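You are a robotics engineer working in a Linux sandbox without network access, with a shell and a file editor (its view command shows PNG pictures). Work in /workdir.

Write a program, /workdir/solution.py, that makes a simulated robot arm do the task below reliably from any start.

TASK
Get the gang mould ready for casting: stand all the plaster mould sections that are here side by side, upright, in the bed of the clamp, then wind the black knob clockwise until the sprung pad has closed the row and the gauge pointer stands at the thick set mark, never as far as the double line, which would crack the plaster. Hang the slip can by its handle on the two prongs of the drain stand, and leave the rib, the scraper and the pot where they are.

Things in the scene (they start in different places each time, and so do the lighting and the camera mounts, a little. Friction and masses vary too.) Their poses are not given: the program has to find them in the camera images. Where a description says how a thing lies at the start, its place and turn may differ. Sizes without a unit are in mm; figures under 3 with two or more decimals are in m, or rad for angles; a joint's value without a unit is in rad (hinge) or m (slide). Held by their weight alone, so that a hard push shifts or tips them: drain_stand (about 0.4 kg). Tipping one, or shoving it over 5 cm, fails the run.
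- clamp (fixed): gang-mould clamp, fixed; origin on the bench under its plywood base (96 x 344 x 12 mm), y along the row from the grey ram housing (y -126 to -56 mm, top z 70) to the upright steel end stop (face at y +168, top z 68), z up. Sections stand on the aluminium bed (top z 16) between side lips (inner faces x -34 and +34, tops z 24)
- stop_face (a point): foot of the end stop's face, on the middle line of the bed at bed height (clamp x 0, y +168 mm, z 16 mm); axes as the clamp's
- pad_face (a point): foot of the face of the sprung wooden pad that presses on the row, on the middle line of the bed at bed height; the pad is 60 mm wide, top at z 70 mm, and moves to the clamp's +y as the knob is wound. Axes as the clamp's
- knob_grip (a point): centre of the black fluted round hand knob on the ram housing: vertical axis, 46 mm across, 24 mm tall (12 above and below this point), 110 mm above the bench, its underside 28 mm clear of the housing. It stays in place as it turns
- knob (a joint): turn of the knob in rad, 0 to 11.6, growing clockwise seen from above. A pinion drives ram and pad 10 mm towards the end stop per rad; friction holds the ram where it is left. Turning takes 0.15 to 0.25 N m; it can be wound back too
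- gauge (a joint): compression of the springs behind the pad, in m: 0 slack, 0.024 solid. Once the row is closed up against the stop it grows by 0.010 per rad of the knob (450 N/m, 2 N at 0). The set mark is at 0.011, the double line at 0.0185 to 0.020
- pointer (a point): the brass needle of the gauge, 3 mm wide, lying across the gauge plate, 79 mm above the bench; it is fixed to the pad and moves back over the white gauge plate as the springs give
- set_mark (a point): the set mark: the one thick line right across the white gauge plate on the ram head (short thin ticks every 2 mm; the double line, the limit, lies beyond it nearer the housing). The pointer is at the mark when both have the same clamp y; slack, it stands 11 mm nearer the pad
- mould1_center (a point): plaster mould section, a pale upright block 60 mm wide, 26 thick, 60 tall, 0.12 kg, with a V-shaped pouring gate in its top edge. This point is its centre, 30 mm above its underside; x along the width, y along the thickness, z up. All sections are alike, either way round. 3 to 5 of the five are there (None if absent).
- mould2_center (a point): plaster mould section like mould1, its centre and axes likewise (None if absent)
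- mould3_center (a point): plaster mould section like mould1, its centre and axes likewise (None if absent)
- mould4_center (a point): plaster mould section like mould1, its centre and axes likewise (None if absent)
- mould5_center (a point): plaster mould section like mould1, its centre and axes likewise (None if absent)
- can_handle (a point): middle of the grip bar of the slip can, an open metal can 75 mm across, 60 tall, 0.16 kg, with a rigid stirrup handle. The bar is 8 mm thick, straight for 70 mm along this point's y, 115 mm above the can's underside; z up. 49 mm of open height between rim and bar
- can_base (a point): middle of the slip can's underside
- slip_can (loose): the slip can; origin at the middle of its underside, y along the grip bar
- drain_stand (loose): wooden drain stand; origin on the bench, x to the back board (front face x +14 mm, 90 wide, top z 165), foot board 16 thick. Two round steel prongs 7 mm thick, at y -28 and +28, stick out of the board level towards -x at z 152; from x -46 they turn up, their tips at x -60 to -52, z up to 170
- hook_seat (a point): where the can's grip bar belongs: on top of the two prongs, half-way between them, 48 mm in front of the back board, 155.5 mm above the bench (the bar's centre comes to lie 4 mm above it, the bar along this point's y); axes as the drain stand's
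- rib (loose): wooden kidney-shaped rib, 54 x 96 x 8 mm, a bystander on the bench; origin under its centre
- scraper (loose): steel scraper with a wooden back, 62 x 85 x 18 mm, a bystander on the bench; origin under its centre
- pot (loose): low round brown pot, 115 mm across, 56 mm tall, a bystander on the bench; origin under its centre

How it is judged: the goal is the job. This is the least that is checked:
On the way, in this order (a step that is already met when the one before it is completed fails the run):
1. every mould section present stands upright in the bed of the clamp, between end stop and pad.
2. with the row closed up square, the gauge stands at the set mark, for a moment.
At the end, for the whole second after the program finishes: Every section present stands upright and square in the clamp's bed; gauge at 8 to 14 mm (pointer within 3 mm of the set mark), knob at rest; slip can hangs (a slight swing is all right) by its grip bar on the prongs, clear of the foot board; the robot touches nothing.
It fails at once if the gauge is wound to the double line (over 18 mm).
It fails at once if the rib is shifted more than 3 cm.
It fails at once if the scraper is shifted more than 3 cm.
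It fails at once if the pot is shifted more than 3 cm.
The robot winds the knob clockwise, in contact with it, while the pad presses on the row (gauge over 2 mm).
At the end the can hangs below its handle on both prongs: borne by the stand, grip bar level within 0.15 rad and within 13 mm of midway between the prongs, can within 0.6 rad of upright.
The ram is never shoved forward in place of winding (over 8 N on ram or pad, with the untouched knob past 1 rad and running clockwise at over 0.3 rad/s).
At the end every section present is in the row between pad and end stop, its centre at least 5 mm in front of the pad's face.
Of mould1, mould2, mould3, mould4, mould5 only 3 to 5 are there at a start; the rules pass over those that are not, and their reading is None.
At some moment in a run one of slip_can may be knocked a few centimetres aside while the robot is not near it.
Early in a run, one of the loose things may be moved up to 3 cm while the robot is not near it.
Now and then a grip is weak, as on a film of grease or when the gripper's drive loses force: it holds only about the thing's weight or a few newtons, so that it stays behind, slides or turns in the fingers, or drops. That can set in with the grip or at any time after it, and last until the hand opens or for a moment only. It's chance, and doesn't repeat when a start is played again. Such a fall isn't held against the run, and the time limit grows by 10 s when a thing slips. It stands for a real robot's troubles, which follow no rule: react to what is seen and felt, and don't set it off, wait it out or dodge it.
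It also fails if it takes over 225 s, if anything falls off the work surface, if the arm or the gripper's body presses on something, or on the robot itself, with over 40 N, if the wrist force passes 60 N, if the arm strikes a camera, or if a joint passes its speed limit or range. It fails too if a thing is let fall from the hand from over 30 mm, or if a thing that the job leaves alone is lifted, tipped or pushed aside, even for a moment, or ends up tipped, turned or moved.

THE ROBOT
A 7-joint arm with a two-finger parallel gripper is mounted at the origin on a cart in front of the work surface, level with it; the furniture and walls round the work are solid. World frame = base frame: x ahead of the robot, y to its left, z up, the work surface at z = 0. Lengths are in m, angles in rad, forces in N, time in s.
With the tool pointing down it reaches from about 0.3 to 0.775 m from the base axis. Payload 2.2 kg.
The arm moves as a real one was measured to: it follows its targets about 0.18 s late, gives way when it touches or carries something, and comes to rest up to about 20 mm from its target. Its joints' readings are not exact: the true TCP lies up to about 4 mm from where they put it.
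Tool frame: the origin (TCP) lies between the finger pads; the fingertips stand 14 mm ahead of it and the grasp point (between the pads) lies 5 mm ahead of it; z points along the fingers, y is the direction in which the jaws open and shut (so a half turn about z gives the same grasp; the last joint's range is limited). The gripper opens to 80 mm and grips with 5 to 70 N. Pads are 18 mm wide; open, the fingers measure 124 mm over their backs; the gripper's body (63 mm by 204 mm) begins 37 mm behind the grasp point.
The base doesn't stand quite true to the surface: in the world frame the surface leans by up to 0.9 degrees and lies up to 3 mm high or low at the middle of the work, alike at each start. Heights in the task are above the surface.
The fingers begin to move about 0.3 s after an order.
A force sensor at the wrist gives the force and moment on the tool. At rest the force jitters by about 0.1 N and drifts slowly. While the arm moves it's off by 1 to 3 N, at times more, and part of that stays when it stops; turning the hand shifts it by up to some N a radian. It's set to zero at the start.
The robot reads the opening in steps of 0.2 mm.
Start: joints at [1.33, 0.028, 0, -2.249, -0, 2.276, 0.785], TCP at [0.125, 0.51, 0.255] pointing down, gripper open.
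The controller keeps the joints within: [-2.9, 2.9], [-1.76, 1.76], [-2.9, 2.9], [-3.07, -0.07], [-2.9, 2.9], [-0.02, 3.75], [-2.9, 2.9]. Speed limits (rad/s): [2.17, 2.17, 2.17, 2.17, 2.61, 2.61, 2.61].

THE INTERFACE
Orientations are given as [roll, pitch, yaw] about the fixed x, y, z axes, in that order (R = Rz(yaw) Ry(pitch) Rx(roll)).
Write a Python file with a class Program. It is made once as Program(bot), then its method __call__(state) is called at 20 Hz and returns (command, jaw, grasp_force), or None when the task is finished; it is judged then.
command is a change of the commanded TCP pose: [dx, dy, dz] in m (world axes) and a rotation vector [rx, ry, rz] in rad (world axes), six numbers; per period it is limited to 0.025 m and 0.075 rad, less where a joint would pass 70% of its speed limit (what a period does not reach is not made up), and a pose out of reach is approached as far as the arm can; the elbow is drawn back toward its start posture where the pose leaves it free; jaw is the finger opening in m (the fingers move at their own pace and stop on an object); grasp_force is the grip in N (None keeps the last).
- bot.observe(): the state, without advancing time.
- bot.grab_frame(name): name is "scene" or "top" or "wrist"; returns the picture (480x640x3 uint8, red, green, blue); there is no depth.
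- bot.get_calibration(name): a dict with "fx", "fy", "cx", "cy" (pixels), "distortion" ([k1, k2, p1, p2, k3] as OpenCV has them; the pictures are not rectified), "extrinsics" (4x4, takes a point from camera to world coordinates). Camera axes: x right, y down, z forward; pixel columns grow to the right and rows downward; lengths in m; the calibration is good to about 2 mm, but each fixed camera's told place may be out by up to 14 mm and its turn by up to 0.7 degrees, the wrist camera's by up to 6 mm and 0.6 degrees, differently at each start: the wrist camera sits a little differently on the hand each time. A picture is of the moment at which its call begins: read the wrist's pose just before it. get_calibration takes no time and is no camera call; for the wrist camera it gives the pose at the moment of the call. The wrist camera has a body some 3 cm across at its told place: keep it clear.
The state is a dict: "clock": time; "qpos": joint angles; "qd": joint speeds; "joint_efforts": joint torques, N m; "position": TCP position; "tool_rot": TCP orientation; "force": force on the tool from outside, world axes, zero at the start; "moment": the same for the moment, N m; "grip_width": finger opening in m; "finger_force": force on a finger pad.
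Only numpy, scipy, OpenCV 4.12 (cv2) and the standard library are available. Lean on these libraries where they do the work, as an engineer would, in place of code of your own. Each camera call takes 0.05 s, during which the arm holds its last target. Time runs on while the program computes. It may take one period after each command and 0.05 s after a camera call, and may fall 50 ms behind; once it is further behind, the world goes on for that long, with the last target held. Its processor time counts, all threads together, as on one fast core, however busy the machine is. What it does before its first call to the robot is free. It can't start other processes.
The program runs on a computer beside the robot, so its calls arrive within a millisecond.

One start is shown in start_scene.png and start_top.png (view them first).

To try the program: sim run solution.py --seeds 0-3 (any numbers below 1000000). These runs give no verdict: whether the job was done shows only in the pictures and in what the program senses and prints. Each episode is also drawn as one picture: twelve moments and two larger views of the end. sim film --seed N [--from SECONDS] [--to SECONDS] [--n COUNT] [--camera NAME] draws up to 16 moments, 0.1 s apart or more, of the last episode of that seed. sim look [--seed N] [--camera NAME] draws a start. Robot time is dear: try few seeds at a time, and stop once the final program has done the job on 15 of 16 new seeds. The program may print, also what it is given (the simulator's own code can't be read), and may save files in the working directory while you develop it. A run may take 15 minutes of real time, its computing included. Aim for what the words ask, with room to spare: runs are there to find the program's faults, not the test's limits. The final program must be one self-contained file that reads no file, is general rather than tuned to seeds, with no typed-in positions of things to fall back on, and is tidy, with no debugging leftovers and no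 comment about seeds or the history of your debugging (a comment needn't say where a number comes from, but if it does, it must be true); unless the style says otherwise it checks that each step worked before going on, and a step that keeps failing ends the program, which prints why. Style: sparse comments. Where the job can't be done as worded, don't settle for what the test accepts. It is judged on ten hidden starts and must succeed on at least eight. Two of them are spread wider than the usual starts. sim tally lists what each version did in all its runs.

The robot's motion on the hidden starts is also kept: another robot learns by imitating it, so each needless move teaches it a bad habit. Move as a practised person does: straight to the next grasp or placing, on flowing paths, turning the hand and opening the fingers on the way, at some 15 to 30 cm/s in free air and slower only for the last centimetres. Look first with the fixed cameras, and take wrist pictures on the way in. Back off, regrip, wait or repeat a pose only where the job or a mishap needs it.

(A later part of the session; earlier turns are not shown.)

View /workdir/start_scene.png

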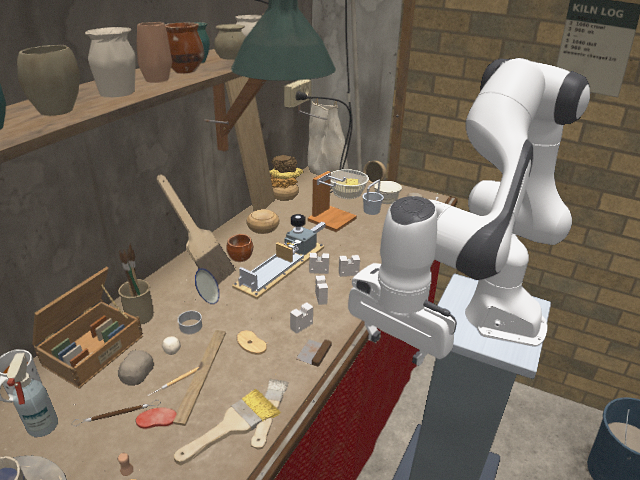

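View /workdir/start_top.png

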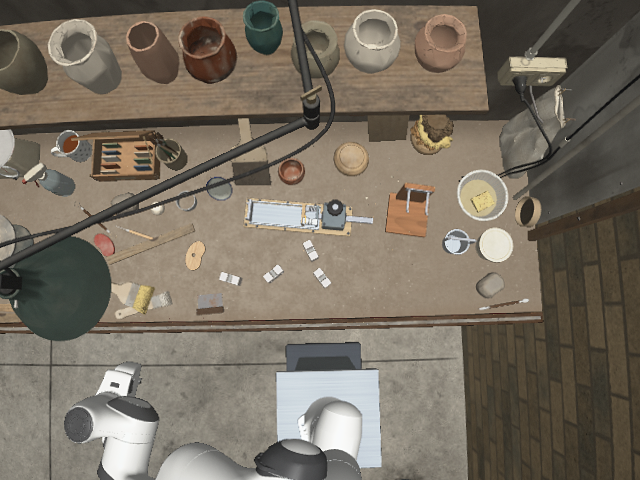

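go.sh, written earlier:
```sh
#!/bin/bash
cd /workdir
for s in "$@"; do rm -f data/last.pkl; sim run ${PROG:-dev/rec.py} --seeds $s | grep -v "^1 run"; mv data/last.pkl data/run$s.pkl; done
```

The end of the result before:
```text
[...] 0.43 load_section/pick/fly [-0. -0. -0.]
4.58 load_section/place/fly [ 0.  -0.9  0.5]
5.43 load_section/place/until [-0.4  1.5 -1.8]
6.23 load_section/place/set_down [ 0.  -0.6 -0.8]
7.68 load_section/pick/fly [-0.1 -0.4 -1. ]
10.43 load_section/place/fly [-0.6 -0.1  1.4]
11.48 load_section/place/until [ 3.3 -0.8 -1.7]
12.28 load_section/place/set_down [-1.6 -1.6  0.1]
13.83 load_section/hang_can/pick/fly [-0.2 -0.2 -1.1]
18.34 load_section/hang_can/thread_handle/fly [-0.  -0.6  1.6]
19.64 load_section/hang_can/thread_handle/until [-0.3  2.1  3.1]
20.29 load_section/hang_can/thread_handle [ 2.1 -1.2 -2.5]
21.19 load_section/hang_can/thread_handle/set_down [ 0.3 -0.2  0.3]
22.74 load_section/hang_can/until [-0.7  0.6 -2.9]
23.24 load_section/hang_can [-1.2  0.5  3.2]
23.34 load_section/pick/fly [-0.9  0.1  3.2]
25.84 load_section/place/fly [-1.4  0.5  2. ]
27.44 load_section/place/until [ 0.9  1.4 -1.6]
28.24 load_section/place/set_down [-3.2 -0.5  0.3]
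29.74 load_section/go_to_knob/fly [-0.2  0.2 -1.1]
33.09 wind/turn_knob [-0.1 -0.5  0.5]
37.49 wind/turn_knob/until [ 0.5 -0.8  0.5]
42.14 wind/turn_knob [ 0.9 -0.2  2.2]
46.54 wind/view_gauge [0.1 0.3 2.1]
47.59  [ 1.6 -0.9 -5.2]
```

```bash
cd /workdir && dev/go.sh 102 103 104 105 106 107 | grep -v "drawn\|printed"
```

```text
seed 102: ran (56.83 s, 0.68 s of it while the program computed)
  peaks (forces smoothed over 0.04 s; joint_speed as a share of its limit): {'wrist_N': 9.34, 'joint_speed': 0.59}
    10.1 s: the grip on the section is weak
    47.1 s: the slip can needs another grasp
    Done: 4 sections clamped, gauge at 11.2 mm, can hung
seed 103: ran (52.39 s, 0.59 s of it while the program computed)
  peaks (forces smoothed over 0.04 s; joint_speed as a share of its limit): {'wrist_N': 7.81, 'joint_speed': 0.68}
    22.9 s: the grip on the section is weak
    Done: 5 sections clamped, gauge at 11.1 mm, can hung
seed 104: ran (49.66 s, 0.36 s of it while the program computed)
  peaks (forces smoothed over 0.04 s; joint_speed as a share of its limit): {'wrist_N': 8.24, 'joint_speed': 0.58}
    Done: 3 sections clamped, gauge at 10.7 mm, can hung
seed 105: ran (52.93 s, 0.53 s of it while the program computed)
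  peaks (forces smoothed over 0.04 s; joint_speed as a share of its limit): {'wrist_N': 6.22, 'joint_speed': 0.58}
    Done: 5 sections clamped, gauge at 10.8 mm, can hung
seed 106: ran (51.73 s, 0.58 s of it while the program computed)
  peaks (forces smoothed over 0.04 s; joint_speed as a share of its limit): {'wrist_N': 7.02, 'joint_speed': 0.55}
    Done: 5 sections clamped, gauge at 10.6 mm, can hung
seed 107: ran (54.11 s, 0.56 s of it while the program computed)
  peaks (forces smoothed over 0.04 s; joint_speed as a share of its limit): {'wrist_N': 8.15, 'joint_speed': 0.57}
    4.7 s: the grip on the section is weak
    Done: 4 sections clamped, gauge at 10.7 mm, can hung
```

```bash
cd /workdir && python3 dev/show.py 102 phases | awk '$1>42'; python3 dev/show.py 102 notes 0 51 | grep "can\|stand"; python3 dev/show.py 102 log 44 51 6; python3 dev/show.py 101 phases | awk '$1>43'; python3 dev/show.py 101 log 45.5 47.5 2; python3 dev/show.py 101 notes 44 50; sim tally | tail -8
```

```text
42.01 wind/turn_knob/grip [1.1 0.6 0.1]
42.41 wind/turn_knob [ 0.4  0.2 -0.3]
44.21 wind/turn_knob/release [-0.2 -0.9 -0.3]
44.31 wind/turn_knob/release/look_from_above [-0.3 -0.9 -0.3]
44.36 wind/turn_knob/release [-0.3 -1.  -0.3]
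44.56 wind/view_gauge [-0.1 -0.8 -0. ]
45.61 hang_can/pick/fly [ 1.3 -1.1 -1.5]
47.11 let_go/release [-0.1 -1.2 -1.5]
47.16 let_go/until [ 0.9 -0.3 -1.8]
47.41 hang_can/pick/fly [-0.  -3.2 -0.5]
48.61 hang_can/pick/grip/until [-0.5 -1.2 -0.5]
48.96 hang_can/pick/grip [ 0.2 -0.2 -0.7]
49.28 hang_can/thread_handle/fly [-0.3 -0.  -0.7]
51.58 hang_can/thread_handle/until [-0.7 -0.6 -1.8]
52.23 hang_can/thread_handle [ 0.8 -0.2 -1.3]
53.13 hang_can/thread_handle/set_down [-0.3 -0.9  0.4]
54.38 hang_can/release [ 0.2  0.4 -0.3]
54.73 hang_can/until [-0.4  0.6 -2.3]
55.23 hang_can [-1.   0.8  2.5]
55.33  [-0.7  0.3  2.4]
44.26 moved can [ 492.  -387.4    0. ] [    0.      0.  -1491.2] 0.86 tcp [531.2 -96.6 112.4] 
46.61 locate can [ 490.5 -388.6   -0.3] [   -5.7    -5.1 -1514.4] 0.75 tcp [ 506.1 -212.   240.5] 
46.61 locate can [ 490.6 -388.8    0.4] [   -7.9    -9.3 -1516.2] 0.75 tcp [ 506.1 -212.   240.5] 
46.61 locate stand [ 587.  -321.8   -1.5] [  -1.2    0.1 -451.6] 0.72 tcp [ 506.1 -212.   240.5] 
47.46 locate can [ 491.2 -388.8    0.5] [   -6.7   -14.5 -1522. ] 0.8 tcp [ 497.3 -358.3  179.4] 
47.46 locate can [ 491.2 -388.8    0.5] [   -6.7   -14.5 -1522. ] 0.8 tcp [ 497.3 -358.3  179.4] 
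47.86 locate can [ 491.4 -389.     0.4] [   -3.2   -16.3 -1504.6] 0.84 tcp [ 497.  -373.   173.3] 
47.86 locate can [ 491.4 -389.1    0.5] [   -2.    -16.6 -1503.6] 0.84 tcp [ 497.  -373.   173.3] 
48.21 locate can [ 491.6 -388.8    0.4] [    0.4   -15.1 -1504.9] 0.87 tcp [ 483.3 -386.3  167.1] 
48.21 locate can [ 491.6 -388.8    0.4] [    1.5   -15.  -1505. ] 0.88 tcp [ 483.3 -386.3  167.1] 
48.51 locate can [ 491.7 -388.7    0.4] [    3.8   -13.4 -1507.1] 0.87 tcp [ 481.3 -386.9  143.4] 
48.51 locate can [ 491.8 -388.7    0.4] [    4.7   -13.3 -1507.4] 0.86 tcp [ 481.3 -386.9  143.4] 
49.33 held can [  9.6  -0.9 118.6] [-3140.3    -3.   1570.8] 0.72 tcp [ 481.5 -387.8  118.8] 
50.38 held can [  9.7  -0.8 118.4] [-3139.7    -3.3  1570.8] 0.73 tcp [ 398.4 -334.3  172.8] 
50.78 held can [  9.6  -0.7 118.5] [3140.7   -2.8 1570.8] 0.74 tcp [ 439.8 -296.8  173.5] 
50.78 locate stand [ 586.9 -321.6   -0.5] [  -0.5   -0.2 -454.3] 0.73 tcp [ 439.8 -296.8  173.5] 
44.01 [530.9 -96.7 112.4] -1.02 v0 [-0.  -0.9 -0.3] F [-1.2  0.7 -2. ] Mz0.24 w45.4 f40 cpu2 wind/turn_knob
44.36 [531.2 -96.6 112.4] -1.34 v0 [-0.3 -1.  -0.3] F [-1.8 -0.1 -3.3] Mz0.20 w45.4 f40 cpu5 wind/turn_knob/release
44.66 [531.9 -96.8 112.7] -1.38 v1 [-1.  -0.8 -0.5] F [ 0.7 -0.1 -0.3] Mz0.00 w56.3 f0 cpu3 wind/view_gauge
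44.96 [532.3 -97.2 115.1] -1.38 v4 [-1.6 -0.3  0.3] F [ 0.3 -0.5 -1.1] Mz0.00 w79.4 f0 cpu3 wind/view_gauge
45.26 [531.1 -96.6 155. ] -1.38 v21 [-2.  -0.5  1.8] F [ 0.9 -0.4 -0.6] Mz0.00 w79.9 f0 cpu2 wind/view_gauge
45.61 [527.7 -95.9 227.1] -1.38 v19 [ 1.3 -1.1 -1.5] F [0.7 0.3 0.1] Mz0.01 w79.9 f0 cpu52 hang_can/pick/fly
45.91 [527.3 -97.5 271.3] -1.38 v12 [1.6 0.2 1.6] F [1.2 0.3 0.3] Mz-0.00 w79.9 f0 cpu2 hang_can/pick/fly
46.21 [ 522.1 -126.   277.4] -1.24 v18 [ 1.9  0.5 -1.4] F [0.4 1.4 0.8] Mz-0.01 w79.9 f0 cpu2 hang_can/pick/fly
46.51 [ 511.  -189.8  250.2] -0.93 v26 [ 1.5 -0.4  0.5] F [1.5 0.3 0. ] Mz0.01 w79.9 f0 cpu4 hang_can/pick/fly
46.91 [ 501.2 -260.4  223.4] -0.59 v13 [-0.8  1.5  0.5] F [ 0.2  1.1 -0.3] Mz-0.01 w49.3 f0 cpu2 hang_can/pick/fly
47.21 [ 493.7 -317.2  201.9] -0.31 v21 [ 1.6  0.3 -2. ] F [-0.8 -0.7  1.6] Mz0.01 w44.0 f0 cpu1 let_go/until
47.56 [ 496.8 -368.2  173.7] -0.05 v8 [ 0.4 -0.8  3. ] F [ 0.4  0.1 -0.2] Mz0.02 w44.0 f0 cpu3 hang_can/pick/fly
47.91 [ 496.2 -374.1  173.3] -0.01 v4 [-2.7 -0.5  2.3] F [ 1.1 -0.1  0.8] Mz-0.01 w44.0 f0 cpu32 hang_can/pick/fly
48.26 [ 481.5 -387.   164.1] 0.04 v7 [ 0.6 -0.3 -2.4] F [0.7 0.5 0.9] Mz0.01 w24.3 f0 cpu30 hang_can/pick/fly
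48.61 [ 482.1 -386.6  133.5] 0.06 v10 [-0.5 -1.2 -0.5] F [ 0.9  0.2 -0. ] Mz0.00 w24.1 f0 cpu2 hang_can/pick/grip/until
48.91 [ 481.2 -387.6  119.2] 0.07 v1 [ 0.3 -0.2 -0.5] F [0.2 0.5 0.2] Mz-0.00 w24.1 f0 cpu1 hang_can/pick/grip/until
49.28 [ 481.4 -387.8  118.8] 0.06 v0 [-0.3 -0.  -0.7] F [-0.   1.   1.8] Mz-0.00 w6.8 f40 cpu94 hang_can/thread_handle/fly
49.63 [ 481.5 -388.   119.1] 0.07 v1 [-0.3  0.2 -0.3] F [ 0.2  0.5 -2.5] Mz-0.01 w6.8 f40 cpu3 hang_can/thread_handle/fly
49.93 [ 464.8 -382.5  150.7] 0.14 v24 [-2.3  1.1  7.4] F [ 1.2  0.  -2. ] Mz-0.01 w6.8 f40 cpu2 hang_can/thread_handle/fly
50.23 [ 406.9 -352.6  177.4] 0.42 v17 [ 1.4  0.6 -4.6] F [-1.3  0.4 -1.5] Mz-0.01 w6.8 f40 cpu3 hang_can/thread_handle/fly
50.58 [ 410.4 -312.6  170.8] 0.78 v12 [ 0.3 -2.8  1.9] F [-1.3  1.3 -1.5] Mz-0.01 w6.8 f40 cpu1 hang_can/thread_handle/fly
50.93 [ 465.8 -284.2  171.5] 1.07 v15 [ 0.6 -0.8  1.2] F [ 1.4  0.5 -2. ] Mz0.01 w6.8 f40 cpu3 hang_can/thread_handle/fly
44.59 hang_can/pick/grip/until [-0.4 -1.3  1.5]
44.94 hang_can/pick/grip [ 0.  -1.3  0.9]
45.45 hang_can/thread_handle/fly [ 0.5 -0.3  0.8]
46.05 let_go/release [-0.2 -0.6  5.2]
46.50 hang_can/pick/fly [ 1.5 -1.4 -4.2]
47.70 hang_can/pick/grip/until [-0.8  0.6  1.5]
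48.05 hang_can/pick/grip [ 0.4 -0.7  1.4]
48.57 hang_can/thread_handle/fly [ 0.5 -0.5  1.3]
50.82 hang_can/thread_handle/until [ 1.2  1.6 -2.5]
51.47 hang_can/thread_handle [ 0.5  0.  -1.1]
52.37 hang_can/thread_handle/set_down [ 0.  -0.3  0.3]
53.97 hang_can/release [-0.5  0.4 -2.4]
54.32 hang_can/until [-0.6  0.4 -2.3]
54.82 hang_can [-1.3  0.3  3.6]
54.87  [-1.3  0.3  3.6]
45.60 [ 327.5 -228.5  114.3] -1.17 v0 [ 0.4 -0.3  0.8] F [ 3.9 -4.4 -0.7] Mz0.17 w7.5 f12 cpu1 hang_can/thread_handle/fly
45.70 [ 327.5 -228.4  114.3] -1.17 v0 [ 0.4 -0.4  0.8] F [ 3.9 -4.6 -0.2] Mz0.16 w7.5 f12 cpu1 hang_can/thread_handle/fly
45.80 [ 327.9 -228.5  115. ] -1.17 v2 [-0.  -0.3  0.7] F [ 3.9 -4.3 -2.3] Mz0.17 w7.5 f12 cpu2 hang_can/thread_handle/fly
45.90 [ 328.6 -228.5  120. ] -1.16 v8 [-0.7 -0.4  1.9] F [ 4.2 -4.5 -2.6] Mz0.17 w7.5 f12 cpu4 hang_can/thread_handle/fly
46.00 [ 328.1 -228.   132.2] -1.16 v17 [-0.2 -0.8  4.8] F [ 2.9 -3.9 -0.1] Mz0.16 w7.0 f12 cpu3 hang_can/thread_handle/fly
46.10 [ 328.3 -228.6  152.2] -1.17 v22 [-0.3 -0.2  4.4] F [ 4.2 -3.1 -1.5] Mz0.16 w0.9 f0 cpu1 let_go/release
46.20 [ 329.3 -230.4  173.3] -1.17 v19 [-1.1  1.4 -0.5] F [ 3.3 -3.7  1. ] Mz0.18 w0.5 f0 cpu3 let_go/release
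46.30 [ 332.  -233.2  187.3] -1.18 v10 [-0.8  2.  -6.7] F [ 4.  -4.9  0.9] Mz0.17 w0.5 f0 cpu1 let_go/release
46.40 [ 334.2 -234.3  191.8] -1.18 v2 [ 0.5  0.5 -6.2] F [ 4.1 -5.1  0.4] Mz0.17 w2.7 f0 cpu1 let_go/release
46.60 [ 335.2 -233.6  192.4] -1.19 v1 [ 1.2 -1.5 -4.3] F [ 3.2 -4.3  0.5] Mz0.16 w21.1 f0 cpu28 hang_can/pick/fly
46.70 [ 335.8 -234.3  193. ] -1.19 v1 [ 0.7 -0.8 -4.9] F [ 3.4 -4.5  0.6] Mz0.17 w31.1 f0 cpu4 hang_can/pick/fly
46.80 [ 335.9 -234.9  192.7] -1.19 v1 [ 0.5 -0.2 -4.6] F [ 3.9 -4.8  0.3] Mz0.17 w40.9 f0 cpu2 hang_can/pick/fly
46.90 [ 335.3 -234.8  191.1] -1.19 v2 [ 0.9 -0.2 -3.3] F [ 3.5 -4.4  0.5] Mz0.16 w43.6 f0 cpu4 hang_can/pick/fly
47.05 [ 334.2 -234.8  186.6] -1.17 v5 [ 0.   0.5 -1.5] F [ 4.1 -4.8  0.3] Mz0.20 w44.0 f0 cpu2 hang_can/pick/fly
47.15 [ 333.2 -234.4  181.5] -1.16 v6 [-0.6  1.  -0.3] F [ 3.8 -4.3 -0.5] Mz0.17 w44.0 f0 cpu2 hang_can/pick/fly
47.30 [ 332.3 -233.4  170.4] -1.14 v9 [-1.6  1.3  1.1] F [ 3.2 -4.5  0.7] Mz0.16 w44.0 f0 cpu28 hang_can/pick/fly
47.40 [ 331.5 -232.7  161. ] -1.13 v9 [-1.1  1.1  2. ] F [ 3.8 -4.1  0.3] Mz0.17 w44.0 f0 cpu1 hang_can/pick/fly
47.50 [ 331.3 -232.3  152.2] -1.13 v9 [-0.9  0.7  1.1] F [ 4.5 -4.4 -0. ] Mz0.17 w44.0 f0 cpu3 hang_can/pick/fly
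44.09 locate can [ 328.8 -228.4   -2.6] [ -0.1  -6.2 381.6] 0.82 tcp [ 342.  -218.3  172.6] 
44.09 locate can [ 328.8 -228.4   -2.6] [  0.4  -6.5 385. ] 0.84 tcp [ 342.  -218.3  172.6] 
44.44 locate can [ 328.8 -228.4   -2.6] [  0.1  -8.  404.2] 0.85 tcp [ 328.6 -227.7  145.3] 
44.44 locate can [ 328.8 -228.3   -2.6] [  0.8  -8.3 405.1] 0.85 tcp [ 328.6 -227.7  145.3] 
45.50 held can [  0.8  -0.  117.1] [ 3135.6    -2.1 -1570.8] 0.7 tcp [ 327.5 -228.5  114.3] 
46.45 locate can [ 328.3 -237.5   17.9] [ -1.9  12.2 458.2] 0.41 tcp [ 334.6 -234.   192. ] 
46.45 locate can [ 329.4 -237.3    7.4] [-15.2  17.2 450.5] 0.56 tcp [ 334.6 -234.   192. ] 
46.55 locate can [ 332.  -233.6   -1.2] [-20.3  -6.2 441.5] 0.86 tcp [ 335.  -233.5  192.2] 
46.55 locate can [ 332.1 -233.2   -2. ] [-18.7  -7.6 441. ] 0.85 tcp [ 335.  -233.5  192.2] 
46.95 locate can [ 332.  -233.    -2.2] [-15.9  -7.6 437.8] 0.84 tcp [ 334.9 -234.8  190. ] 
46.95 locate can [ 331.9 -232.8   -2.3] [-12.6  -7.6 438.3] 0.87 tcp [ 334.9 -234.8  190. ] 
47.25 locate can [ 331.8 -232.7   -2.4] [ -9.8  -7.1 441.3] 0.85 tcp [ 332.5 -233.7  174.6] 
47.25 locate can [ 331.8 -232.5   -2.4] [ -7.   -7.3 441.9] 0.84 tcp [ 332.5 -233.7  174.6] 
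47.55 locate can [ 331.8 -232.5   -2.5] [ -5.9  -7.9 442.2] 0.88 tcp [ 331.6 -232.4  147.7] 
47.55 locate can [ 331.8 -232.4   -2.5] [ -4.5  -8.2 442.9] 0.87 tcp [ 331.6 -232.4  147.7] 
48.62 held can [  1.   -0.1 116.9] [ 3140.4    -1.5 -1570.8] 0.72 tcp [ 330.2 -231.7  114.2] 
49.57 held can [  0.9  -0.1 116.9] [ 3139.     -0.9 -1570.8] 0.73 tcp [ 350.6 -247.5  189.4] 
version 7, dev/rec.py: 1 runs, on seeds 4; peak wrist force 16 N, highest fall 0 mm, largest shift of a thing to be left alone 0 mm
version 8, dev/rec.py: 4 runs, on seeds 2-3,10,21; peak wrist force 10 N, highest fall 0 mm, largest shift of a thing to be left alone 0 mm
version 9, dev/drop.py: 3 runs, on seeds 1,4; peak wrist force 23 N, highest fall 24 mm, largest shift of a thing to be left alone 0 mm
version 10, dev/drop.py: 3 runs, on seeds 7; peak wrist force 10 N, highest fall 42 mm, largest shift of a thing to be left alone 0 mm
version 11, dev/drop.py: 1 runs, on seeds 13; peak wrist force 7 N, highest fall 18 mm, largest shift of a thing to be left alone 0 mm
version 12, dev/drop.py: 1 runs, on seeds 13; peak wrist force 8 N, highest fall 23 mm, largest shift of a thing to be left alone 0 mm
version 13, dev/rec.py: 24 runs, on seeds 0,5-6,9,11-12,14,19-20,23,100-107; peak wrist force 42 N, highest fall 2 mm, largest shift of a thing to be left alone 0 mm
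The program as it stands hasn't run.
```

```bash
cd /workdir && cat dev/drop.py dev/plan.json; python3 - <<'E'
import sys,pickle,numpy as np
sys.path.insert(0,'.')
for r in (100,101,102,103,104,105,106,107,6,20,0,12,19,14,9):
    log,_=pickle.load(open(f'data/run{r}.pkl','rb'))
    f=[(round(l['st']['finger_force']),round(l['st']['clock'],2)) for l in log if l['jaw']==0 and 'grip' not in l['stack'] and l['st']['finger_force']<34]
    print(r,f[:14])
E
```

```text
import sys;sys.path.insert(0,'/workdir/dev');sys.path.insert(0,'/workdir')
import rec,numpy as np,solution as S,json
class Program(rec.Program):
    """plan: list of [grip number, trigger kind, value]; emulates a greasy grip by briefly opening the jaws"""
    def __init__(s,bot):
        super().__init__(bot);s.plan={p[0]:p[1:] for p in json.load(open('/workdir/dev/plan.json'))};s.n=0;s.had=None;s.open_until=None;s.spoof=0
        ob=s.bot.observe
        def observe():
            st=dict(ob())
            if st['clock']<s.spoof and s.load and st['grip_width']>s.grasp.width-.004: st['finger_force']=40.;st['grip_width']=s.grasp.width
            return st
        s.bot.observe=observe
    def next(s,can): return min([k for k in s.plan if k and (k>=100)==can],default=-1)
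    def fault(s,r):
        t=s.arm.clock
        if s.load and not s.had and s.force>10: s.t0=t;s.fired=False;s.n=s.next(s.load is s.can)
        s.had=s.load
        if s.load and s.n in s.plan and not s.fired:
            kind,val=s.plan[s.n];T=S.hand(s.arm.planned(s.arm.now+.1))@s.in_hand
            if kind=='t': go=t-s.t0>val
            elif kind=='x': go=abs((S.inverse(s.clamp.T)@T)[0,3])*1000<val and (S.inverse(s.clamp.T)@T)[1,3]>0 and (S.inverse(s.clamp.T)@T)[1,3]<.17
            elif kind=='s': go=(S.inverse(s.stand.T)@T)[0,3]*1000>val and abs((S.inverse(s.stand.T)@T)[1,3])<.02 and T[2,3]>.05
            elif kind=='n': go=False;s.fired=True;del s.plan[s.n]
            if go: del s.plan[s.n];s.fired=True;s.open_until=t+.22;s.spoof=t+1;print(f'{t:.1f} inject {kind} {val}')
        if 0 in s.plan and s.stack.endswith('turn_knob'):
            s.k=getattr(s,'k',0)+1
            if s.k==s.plan[0][1]: s.open_until=t+.5;print(f'{t:.1f} inject knob')
        if s.open_until and t<s.open_until: return r[0],.08,r[2]
        return r
[[100,"s",-110],[101,"s",-150],[102,"s",-79]]
100 []
101 [(31, 24.19), (30, 24.24), (30, 24.29), (30, 24.34), (30, 24.39), (30, 24.44), (30, 24.49), (30, 24.54), (30, 24.59), (30, 24.64), (30, 24.69), (30, 24.74), (30, 24.79), (30, 24.84)]
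102 [(12, 10.08), (10, 10.13), (29, 28.71), (24, 28.76), (24, 28.81), (24, 28.86), (24, 28.91), (24, 28.96), (24, 29.01), (24, 29.06), (24, 29.11), (24, 29.16), (24, 29.21), (24, 29.26)]
103 [(17, 22.88), (4, 22.93), (3, 22.98), (3, 23.03), (3, 23.08), (3, 23.13), (3, 23.18), (3, 23.23), (3, 23.28), (3, 23.33), (3, 23.38), (3, 23.43), (3, 23.48), (3, 23.53)]
104 [(27, 3.52), (24, 3.57), (23, 3.62), (23, 3.67), (23, 3.72), (23, 3.77), (23, 3.82), (23, 3.87), (23, 3.92), (23, 3.97), (23, 4.02), (23, 4.07), (23, 4.12), (23, 4.17)]
105 []
106 []
107 [(22, 4.21), (17, 4.26), (17, 4.31), (17, 4.36), (17, 4.41), (17, 4.46), (17, 4.51), (17, 4.56), (17, 4.61), (17, 4.66), (0, 4.71)]
6 [(30, 10.64), (15, 10.69), (14, 10.74), (14, 10.79), (14, 10.84), (14, 10.89), (14, 10.94), (14, 10.99), (14, 11.04), (14, 11.09), (14, 11.14), (14, 11.19), (14, 11.24), (14, 11.29)]
20 [(20, 10.58), (15, 10.63), (14, 10.68), (14, 10.73), (14, 10.78), (14, 10.83), (14, 10.88), (14, 10.93), (14, 10.98), (14, 11.03), (14, 11.08), (14, 11.13), (14, 11.18), (14, 11.23)]
0 []
12 []
19 []
14 [(22, 31.02), (4, 31.07), (3, 31.12), (2, 31.18), (2, 31.23), (2, 31.27), (2, 31.32), (2, 31.38), (2, 31.43), (2, 31.48), (2, 31.52), (2, 31.57), (2, 31.62), (2, 31.68)]
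9 [(17, 11.73), (9, 11.78)]
```

```bash
cd /workdir && python3 - <<'E'
import sys,pickle,numpy as np
sys.path.insert(0,'.')
for r in (100,101,102,103,104,105,106,107,6,20,0,12,19,14,9,5,11,23,21,10,3,2):
    log,notes=pickle.load(open(f'data/run{r}.pkl','rb'))
    segs=[];cur=None
    for l in log:
        low=l['jaw']==0 and 'grip' not in l['stack'] and l['st']['finger_force']<34
        if low:
            if cur is None: cur=[];segs.append(cur)
            cur.append(l)
        else: cur=None
    for s in segs:
        t0,t1=s[0]['st']['clock'],s[-1]['st']['clock'];i=next(k for k,l in enumerate(log) if l is s[-1])
        held=[round(n['a'][1][2,3]*1000,1) for n in notes if n['tag']=='held' and t0-.5<n['t']<t1+.3]
        print(r,'%.2f-%.2f'%(t0,t1),s[0]['stack'].split('/')[-2:],'F',[round(l['st']['finger_force']) for l in s[::max(1,len(s)//6)]],'w',round(s[len(s)//2]['st']['grip_width']*1000,1),'next',log[min(i+1,len(log)-1)]['stack'].split('/')[-2:],held)
E
```

```text
101 24.19-27.34 ['place', 'fly'] F [31, 30, 30, 30, 30, 30, 30] w 59.9 next ['place', 'release'] [np.float64(48.7), np.float64(48.7), np.float64(48.7), np.float64(48.8), np.float64(48.8), np.float64(48.7), np.float64(48.8)]
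101 45.55-46.00 ['thread_handle', 'fly'] F [12, 12, 12, 12, 12, 12, 12, 12, 12, 12] w 7.5 next ['let_go', 'release'] [np.float64(117.1)]
102 10.08-10.13 ['place', 'fly'] F [12, 10] w 59.9 next ['let_go'] [np.float64(46.1)]
102 28.71-31.86 ['place', 'fly'] F [29, 24, 24, 24, 24, 24, 24] w 59.9 next ['place', 'release'] [np.float64(48.8), np.float64(48.4), np.float64(48.1), np.float64(47.8), np.float64(47.7), np.float64(47.7), np.float64(47.6)]
103 22.88-23.58 ['place', 'fly'] F [17, 3, 3, 3, 3, 3, 3, 3] w 59.9 next ['let_go', 'release'] [np.float64(50.3)]
104 3.52-7.07 ['place', 'fly'] F [27, 23, 23, 23, 23, 23, 23] w 59.9 next ['place', 'release'] [np.float64(50.5), np.float64(50.4), np.float64(50.5), np.float64(50.6), np.float64(50.6), np.float64(50.6), np.float64(50.8), np.float64(50.7), np.float64(50.6)]
107 4.21-4.71 ['place', 'fly'] F [22, 17, 17, 17, 17, 17, 17, 17, 17, 17, 0] w 59.9 next ['let_go', 'release'] [np.float64(48.3)]
6 10.64-13.34 ['place', 'fly'] F [30, 14, 14, 14, 14, 14, 14] w 59.9 next ['place', 'release'] [np.float64(48.7), np.float64(48.9), np.float64(49.0), np.float64(49.0), np.float64(49.0), np.float64(49.0), np.float64(49.0)]
6 39.60-40.35 ['place', 'fly'] F [12, 8, 8, 8, 8, 8, 8, 8] w 59.9 next ['let_go', 'release'] [np.float64(47.2)]
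20 10.58-13.43 ['place', 'fly'] F [20, 14, 14, 14, 14, 14, 14] w 59.9 next ['place', 'release'] [np.float64(46.9), np.float64(47.1), np.float64(47.2), np.float64(46.5), np.float64(46.5), np.float64(46.5), np.float64(46.5)]
20 21.79-22.34 ['thread_handle', 'set_down'] F [26, 24, 23, 23, 23, 23, 23, 23, 23, 23, 23] w 7.3 next ['hang_can', 'release'] [np.float64(117.2), np.float64(117.2), np.float64(117.1)]
14 31.02-31.73 ['place', 'fly'] F [22, 3, 2, 2, 2, 2, 2, 2] w 59.9 next ['let_go', 'release'] [np.float64(49.1)]
9 11.73-11.78 ['place', 'until'] F [17, 9] w 59.9 next ['place', 'until'] [np.float64(49.7), np.float64(51.9)]
11 30.27-32.47 ['shift', 'fly'] F [26, 22, 22, 22, 22, 22, 22] w 25.9 next ['shift', 'release'] []
11 35.92-39.12 ['place', 'fly'] F [32, 30, 30, 30, 30, 30] w 59.9 next ['place', 'release'] [np.float64(47.3), np.float64(46.9), np.float64(46.9), np.float64(46.8), np.float64(46.9), np.float64(46.8)]
23 30.43-32.98 ['place', 'fly'] F [21, 19, 19, 19, 19, 19, 19] w 59.9 next ['place', 'release'] [np.float64(55.0), np.float64(55.0), np.float64(54.8), np.float64(54.8), np.float64(54.8), np.float64(55.0)]
3 4.02-4.77 ['place', 'fly'] F [13, 5, 5, 5, 5, 5, 5, 5] w 59.9 next ['let_go', 'release'] [np.float64(51.0)]
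```

```bash
cd /workdir && echo '[[1,"x",60],[2,"n",0],[3,"x",45],[4,"n",0],[5,"t",1.0],[100,"t",1.2],[0,"k",30]]' > dev/plan.json && PROG=dev/drop.py dev/go.sh 105 106 | grep -v "printed"
```

```text
seed 105: ran (87.24 s, 1.74 s of it while the program computed)
  peaks (forces smoothed over 0.04 s; joint_speed as a share of its limit): {'wrist_N': 11.01, 'joint_speed': 0.58}
    6.2 inject x 60
    7.1 s: the section slipped out
    21.1 inject x 45
    23.7 s: the section does not go down onto the bed
    33.4 inject t 1.0
    34.3 s: the section slipped out
    53.0 inject knob
    53.3 s: the grip on the knob is weak
    67.0 inject t 1.2
    67.9 s: the slip can slipped out
    Done: 5 sections clamped, gauge at 11.2 mm, can hung
seed 105 drawn, picture: /workdir/pics/film_68_105.png
seed 106: ran (11.32 s, 0.57 s of it while the program computed)
  peaks (forces smoothed over 0.04 s; joint_speed as a share of its limit): {'wrist_N': 21.41, 'joint_speed': 0.35}
    5.2 inject x 60
    6.2 s: the section slipped out
    Stopped: the section cannot be found again
seed 106 drawn, picture: /workdir/pics/film_69_106.png
```

```bash
cd /workdir && python3 dev/show.py 106 log 5 8 2;  python3 dev/show.py 106 notes 5 12; python3 dev/show.py 106 pics 5 12; cat dev/fs.py
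```

View /workdir/dev/m.png

```text
5.00 [549.7 135.5  75.6] 1.20 v15 [-1.6 -3.   3.4] F [ 0.6 -1.7 -0.1] Mz-0.03 w59.7 f40 cpu2 load_section/place/until
5.15 [549.6 161.5  88.1] 1.32 v23 [-0.8 -0.6 -0.2] F [ 0.2 -0.7 -0.8] Mz-0.02 w59.7 f40 cpu36 load_section/place/until
5.25 [552.7 182.8  91. ] 1.41 v19 [-0.3  1.1 -2.6] F [-0.8  1.2 -0.6] Mz-0.03 w59.7 f40 cpu1 load_section/place/until
5.35 [559.1 198.5  90.9] 1.49 v16 [ 0.9  3.6 -2.6] F [-0.7  1.  -1.6] Mz0.01 w60.0 f40 cpu2 load_section/place/until
5.50 [580.2 212.1  88.7] 1.55 v18 [-0.8  0.4 -0.6] F [-1.2  1.1 -1.6] Mz-0.01 w60.0 f40 cpu2 load_section/place/until
5.60 [596.  215.1  87. ] 1.55 v16 [-0.2 -2.2  1.1] F [-1.   0.9 -0.4] Mz-0.01 w60.0 f40 cpu3 load_section/place/set_down
5.75 [621.  213.9  87.9] 1.55 v19 [ 0.3 -0.5  0.2] F [-1.   0.4  0.5] Mz-0.01 w60.0 f40 cpu27 load_section/place/set_down
5.85 [637.6 212.4  90.1] 1.55 v14 [-1.2  1.4 -2. ] F [-0.1 -0.3  0.8] Mz-0.02 w60.0 f40 cpu5 load_section/place/set_down
5.95 [648.3 211.6  89.8] 1.55 v8 [-0.3  2.4 -1.8] F [-0.1 -0.8  0.1] Mz-0.01 w60.0 f40 cpu4 load_section/place/set_down
6.10 [656.1 213.   86.8] 1.55 v5 [1.4 1.3 0.1] F [-4.5 -1.3  9.7] Mz-0.02 w54.5 f12 cpu28 load_section/place/set_down
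6.20 [658.9 214.8  88.3] 1.55 v2 [ 0.   0.  -3.1] F [-1.7 -0.4  4.8] Mz-0.02 w44.5 f6 cpu1 let_go/release
6.30 [660.2 215.9  89.9] 1.55 v3 [-1.2 -0.2 -7.1] F [-4.1 -0.9 11.6] Mz-0.02 w34.7 f15 cpu3 let_go/release
6.40 [660.6 217.1  93. ] 1.55 v4 [ -1.5  -0.4 -13.3] F [-8.4 -2.6 18.8] Mz-0.02 w25.0 f27 cpu3 let_go/release
6.50 [661.5 217.8  95.8] 1.55 v0 [ -2.3  -0.  -19. ] F [-7.3 -2.5 19.5] Mz-0.03 w22.2 f8 cpu2 let_go/release
6.60 [662.2 218.2  96.6] 1.55 v2 [ -3.    0.1 -21.3] F [-5.2 -2.  19.5] Mz-0.04 w30.9 f8 cpu1 let_go/release
6.70 [662.8 218.5  97.3] 1.55 v0 [ -3.6  -0.1 -22. ] F [-3.2 -2.  17.7] Mz-0.05 w40.9 f7 cpu1 let_go/release
6.85 [663.4 218.6  97.1] 1.55 v1 [ -4.1  -0.3 -21.8] F [-0.5 -1.3 15.1] Mz-0.05 w55.8 f6 cpu38 load_section/find_lost_sections/search/fly
6.95 [664.6 219.   95.8] 1.55 v2 [ -5.3  -0.6 -20.6] F [ 1.5 -1.2 13.4] Mz-0.04 w65.8 f5 cpu6 load_section/find_lost_sections/search/fly
7.05 [665.1 219.1  93.3] 1.55 v6 [ -5.8  -0.8 -18.1] F [ 2.2 -0.1  6. ] Mz-0.02 w75.8 f2 cpu1 load_section/find_lost_sections/search/fly
7.15 [660.9 217.7  85.1] 1.55 v12 [-1.7  0.2 -9.4] F [-0.3  0.  -0.4] Mz0.01 w79.4 f0 cpu3 load_section/find_lost_sections/search/fly
7.25 [656.7 213.1  80.3] 1.55 v6 [2.2 0.8 0.9] F [-1.7  0.6 -1.6] Mz0.00 w79.9 f0 cpu2 load_section/find_lost_sections/search/fly
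7.35 [658.6 206.   88.5] 1.54 v18 [-0.5 -1.   6.3] F [-0.3  0.6 -1.5] Mz-0.01 w79.9 f0 cpu3 load_section/find_lost_sections/search/fly
7.45 [659.7 196.6 108.3] 1.54 v25 [-2.5 -2.1  5.7] F [0.7 0.1 0.5] Mz-0.01 w79.9 f0 cpu3 load_section/find_lost_sections/search/until
7.55 [658.6 188.  130.5] 1.54 v21 [-1.9 -0.4  1.7] F [ 0.3 -0.7  1.3] Mz-0.02 w79.9 f0 cpu2 load_section/find_lost_sections/search/until
7.65 [656.7 183.5 145.5] 1.54 v10 [-0.2  2.2 -2.2] F [-0.3 -0.6  1.7] Mz-0.01 w79.9 f0 cpu2 load_section/find_lost_sections/search/until
7.75 [655.1 183.2 150. ] 1.55 v1 [ 1.4  2.5 -3.2] F [-0.3  0.1  1.1] Mz0.00 w79.9 f0 cpu2 load_section/find_lost_sections/search/until
7.98 [652.6 184.1 147.6] 1.55 v0 [ 3.9  1.6 -0.7] F [-0.4  0.1  0.1] Mz0.00 w79.9 f0 cpu3 load_section/find_lost_sections/search/fly
5.10 held s3 [-0.  -0.  57.2] [-3141.6    -0.  -1570.8] 0.85 tcp [549.  150.9  85.3] 
5.10 locate clamp [656.2  68.2  -2.9] [ -0.4  -1.  -18.9] 0.65 tcp [549.  150.9  85.3] 
5.40 held s3 [ 0.1 -0.1 57.2] [-3141.6    -0.  -1570.8] 0.82 tcp [564.7 204.4  90.2] 
5.40 locate clamp [655.9  67.9  -3. ] [ -1.2  -1.2 -20.6] 0.74 tcp [564.7 204.4  90.2] 
5.70 held s3 [ 2.1 -1.1 64.9] [-3141.6    -0.  -1570.8] 0.22 tcp [612.2 214.7  86.9] 
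5.70 locate clamp [655.8  68.3  -3.4] [ -1.2  -1.1 -22.7] 0.74 tcp [612.2 214.7  86.9] 
6.05 held s3 [ 1.5 -1.  70.4] [-3141.6     0.  -1570.8] 0.42 tcp [654.  212.3  87.6] 
6.05 locate clamp [655.6  68.6  -3.1] [ -1.2  -0.9 -23.2] 0.82 tcp [654.  212.3  87.6] 
6.80 locate s3 [659.4 211.3  14.9] [  -1.9    3.8 3137.9] 0.2 tcp [663.  218.5  97.3] 
7.80 search [None, None, 0]
8.83 search [None, None, 0]
9.86 search [None, None, 0]
import sys,pickle,time;sys.path.insert(0,'.');sys.path.insert(0,'dev')
from show import *
_r=S.refine;L=[]
def rf(v,o,T,f,*a): r=_r(v,o,T,f,*a);L.append((round(float(r[1]*score(v,o,r[0])),2),len(o.points),'L' if f is LEANING else 'S',np.round(r[0][:3,3]*1000).tolist(),np.round(rv(r[0]),2).tolist()));return r
S.refine=rf;ims=[]
for f in sys.argv[1:]:
  log,notes=pickle.load(open(f'data/{f}.pkl','rb'))
  for n in notes:
    if n['tag']=='search':
        v=mkview(n);L.clear();t=time.process_time();a=n.get('args') or (n['pose'][:3,3]*[1,1,0],[] if n['a'][0]!='can' else 1.)
        r=(find_can if 'hang' in min(log,key=lambda l:abs(l['st']['clock']-n['t']))['stack'] or n is notes[-1] else find_section)(v,a[0]);print(f,n['t'],round(time.process_time()-t,2),r and len(r[0].outline.points))
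        for l in sorted(L,reverse=True)[:5]: print('    ',l)
        ims.append(draw(v,[(r[0].outline,r[1])] if r else [],1))
while len(ims)%3:ims.append(ims[0]*0)
cv2.imwrite('dev/m.png',np.vstack([np.hstack(ims[i:i+3]) for i in range(0,len(ims),3)]))
```

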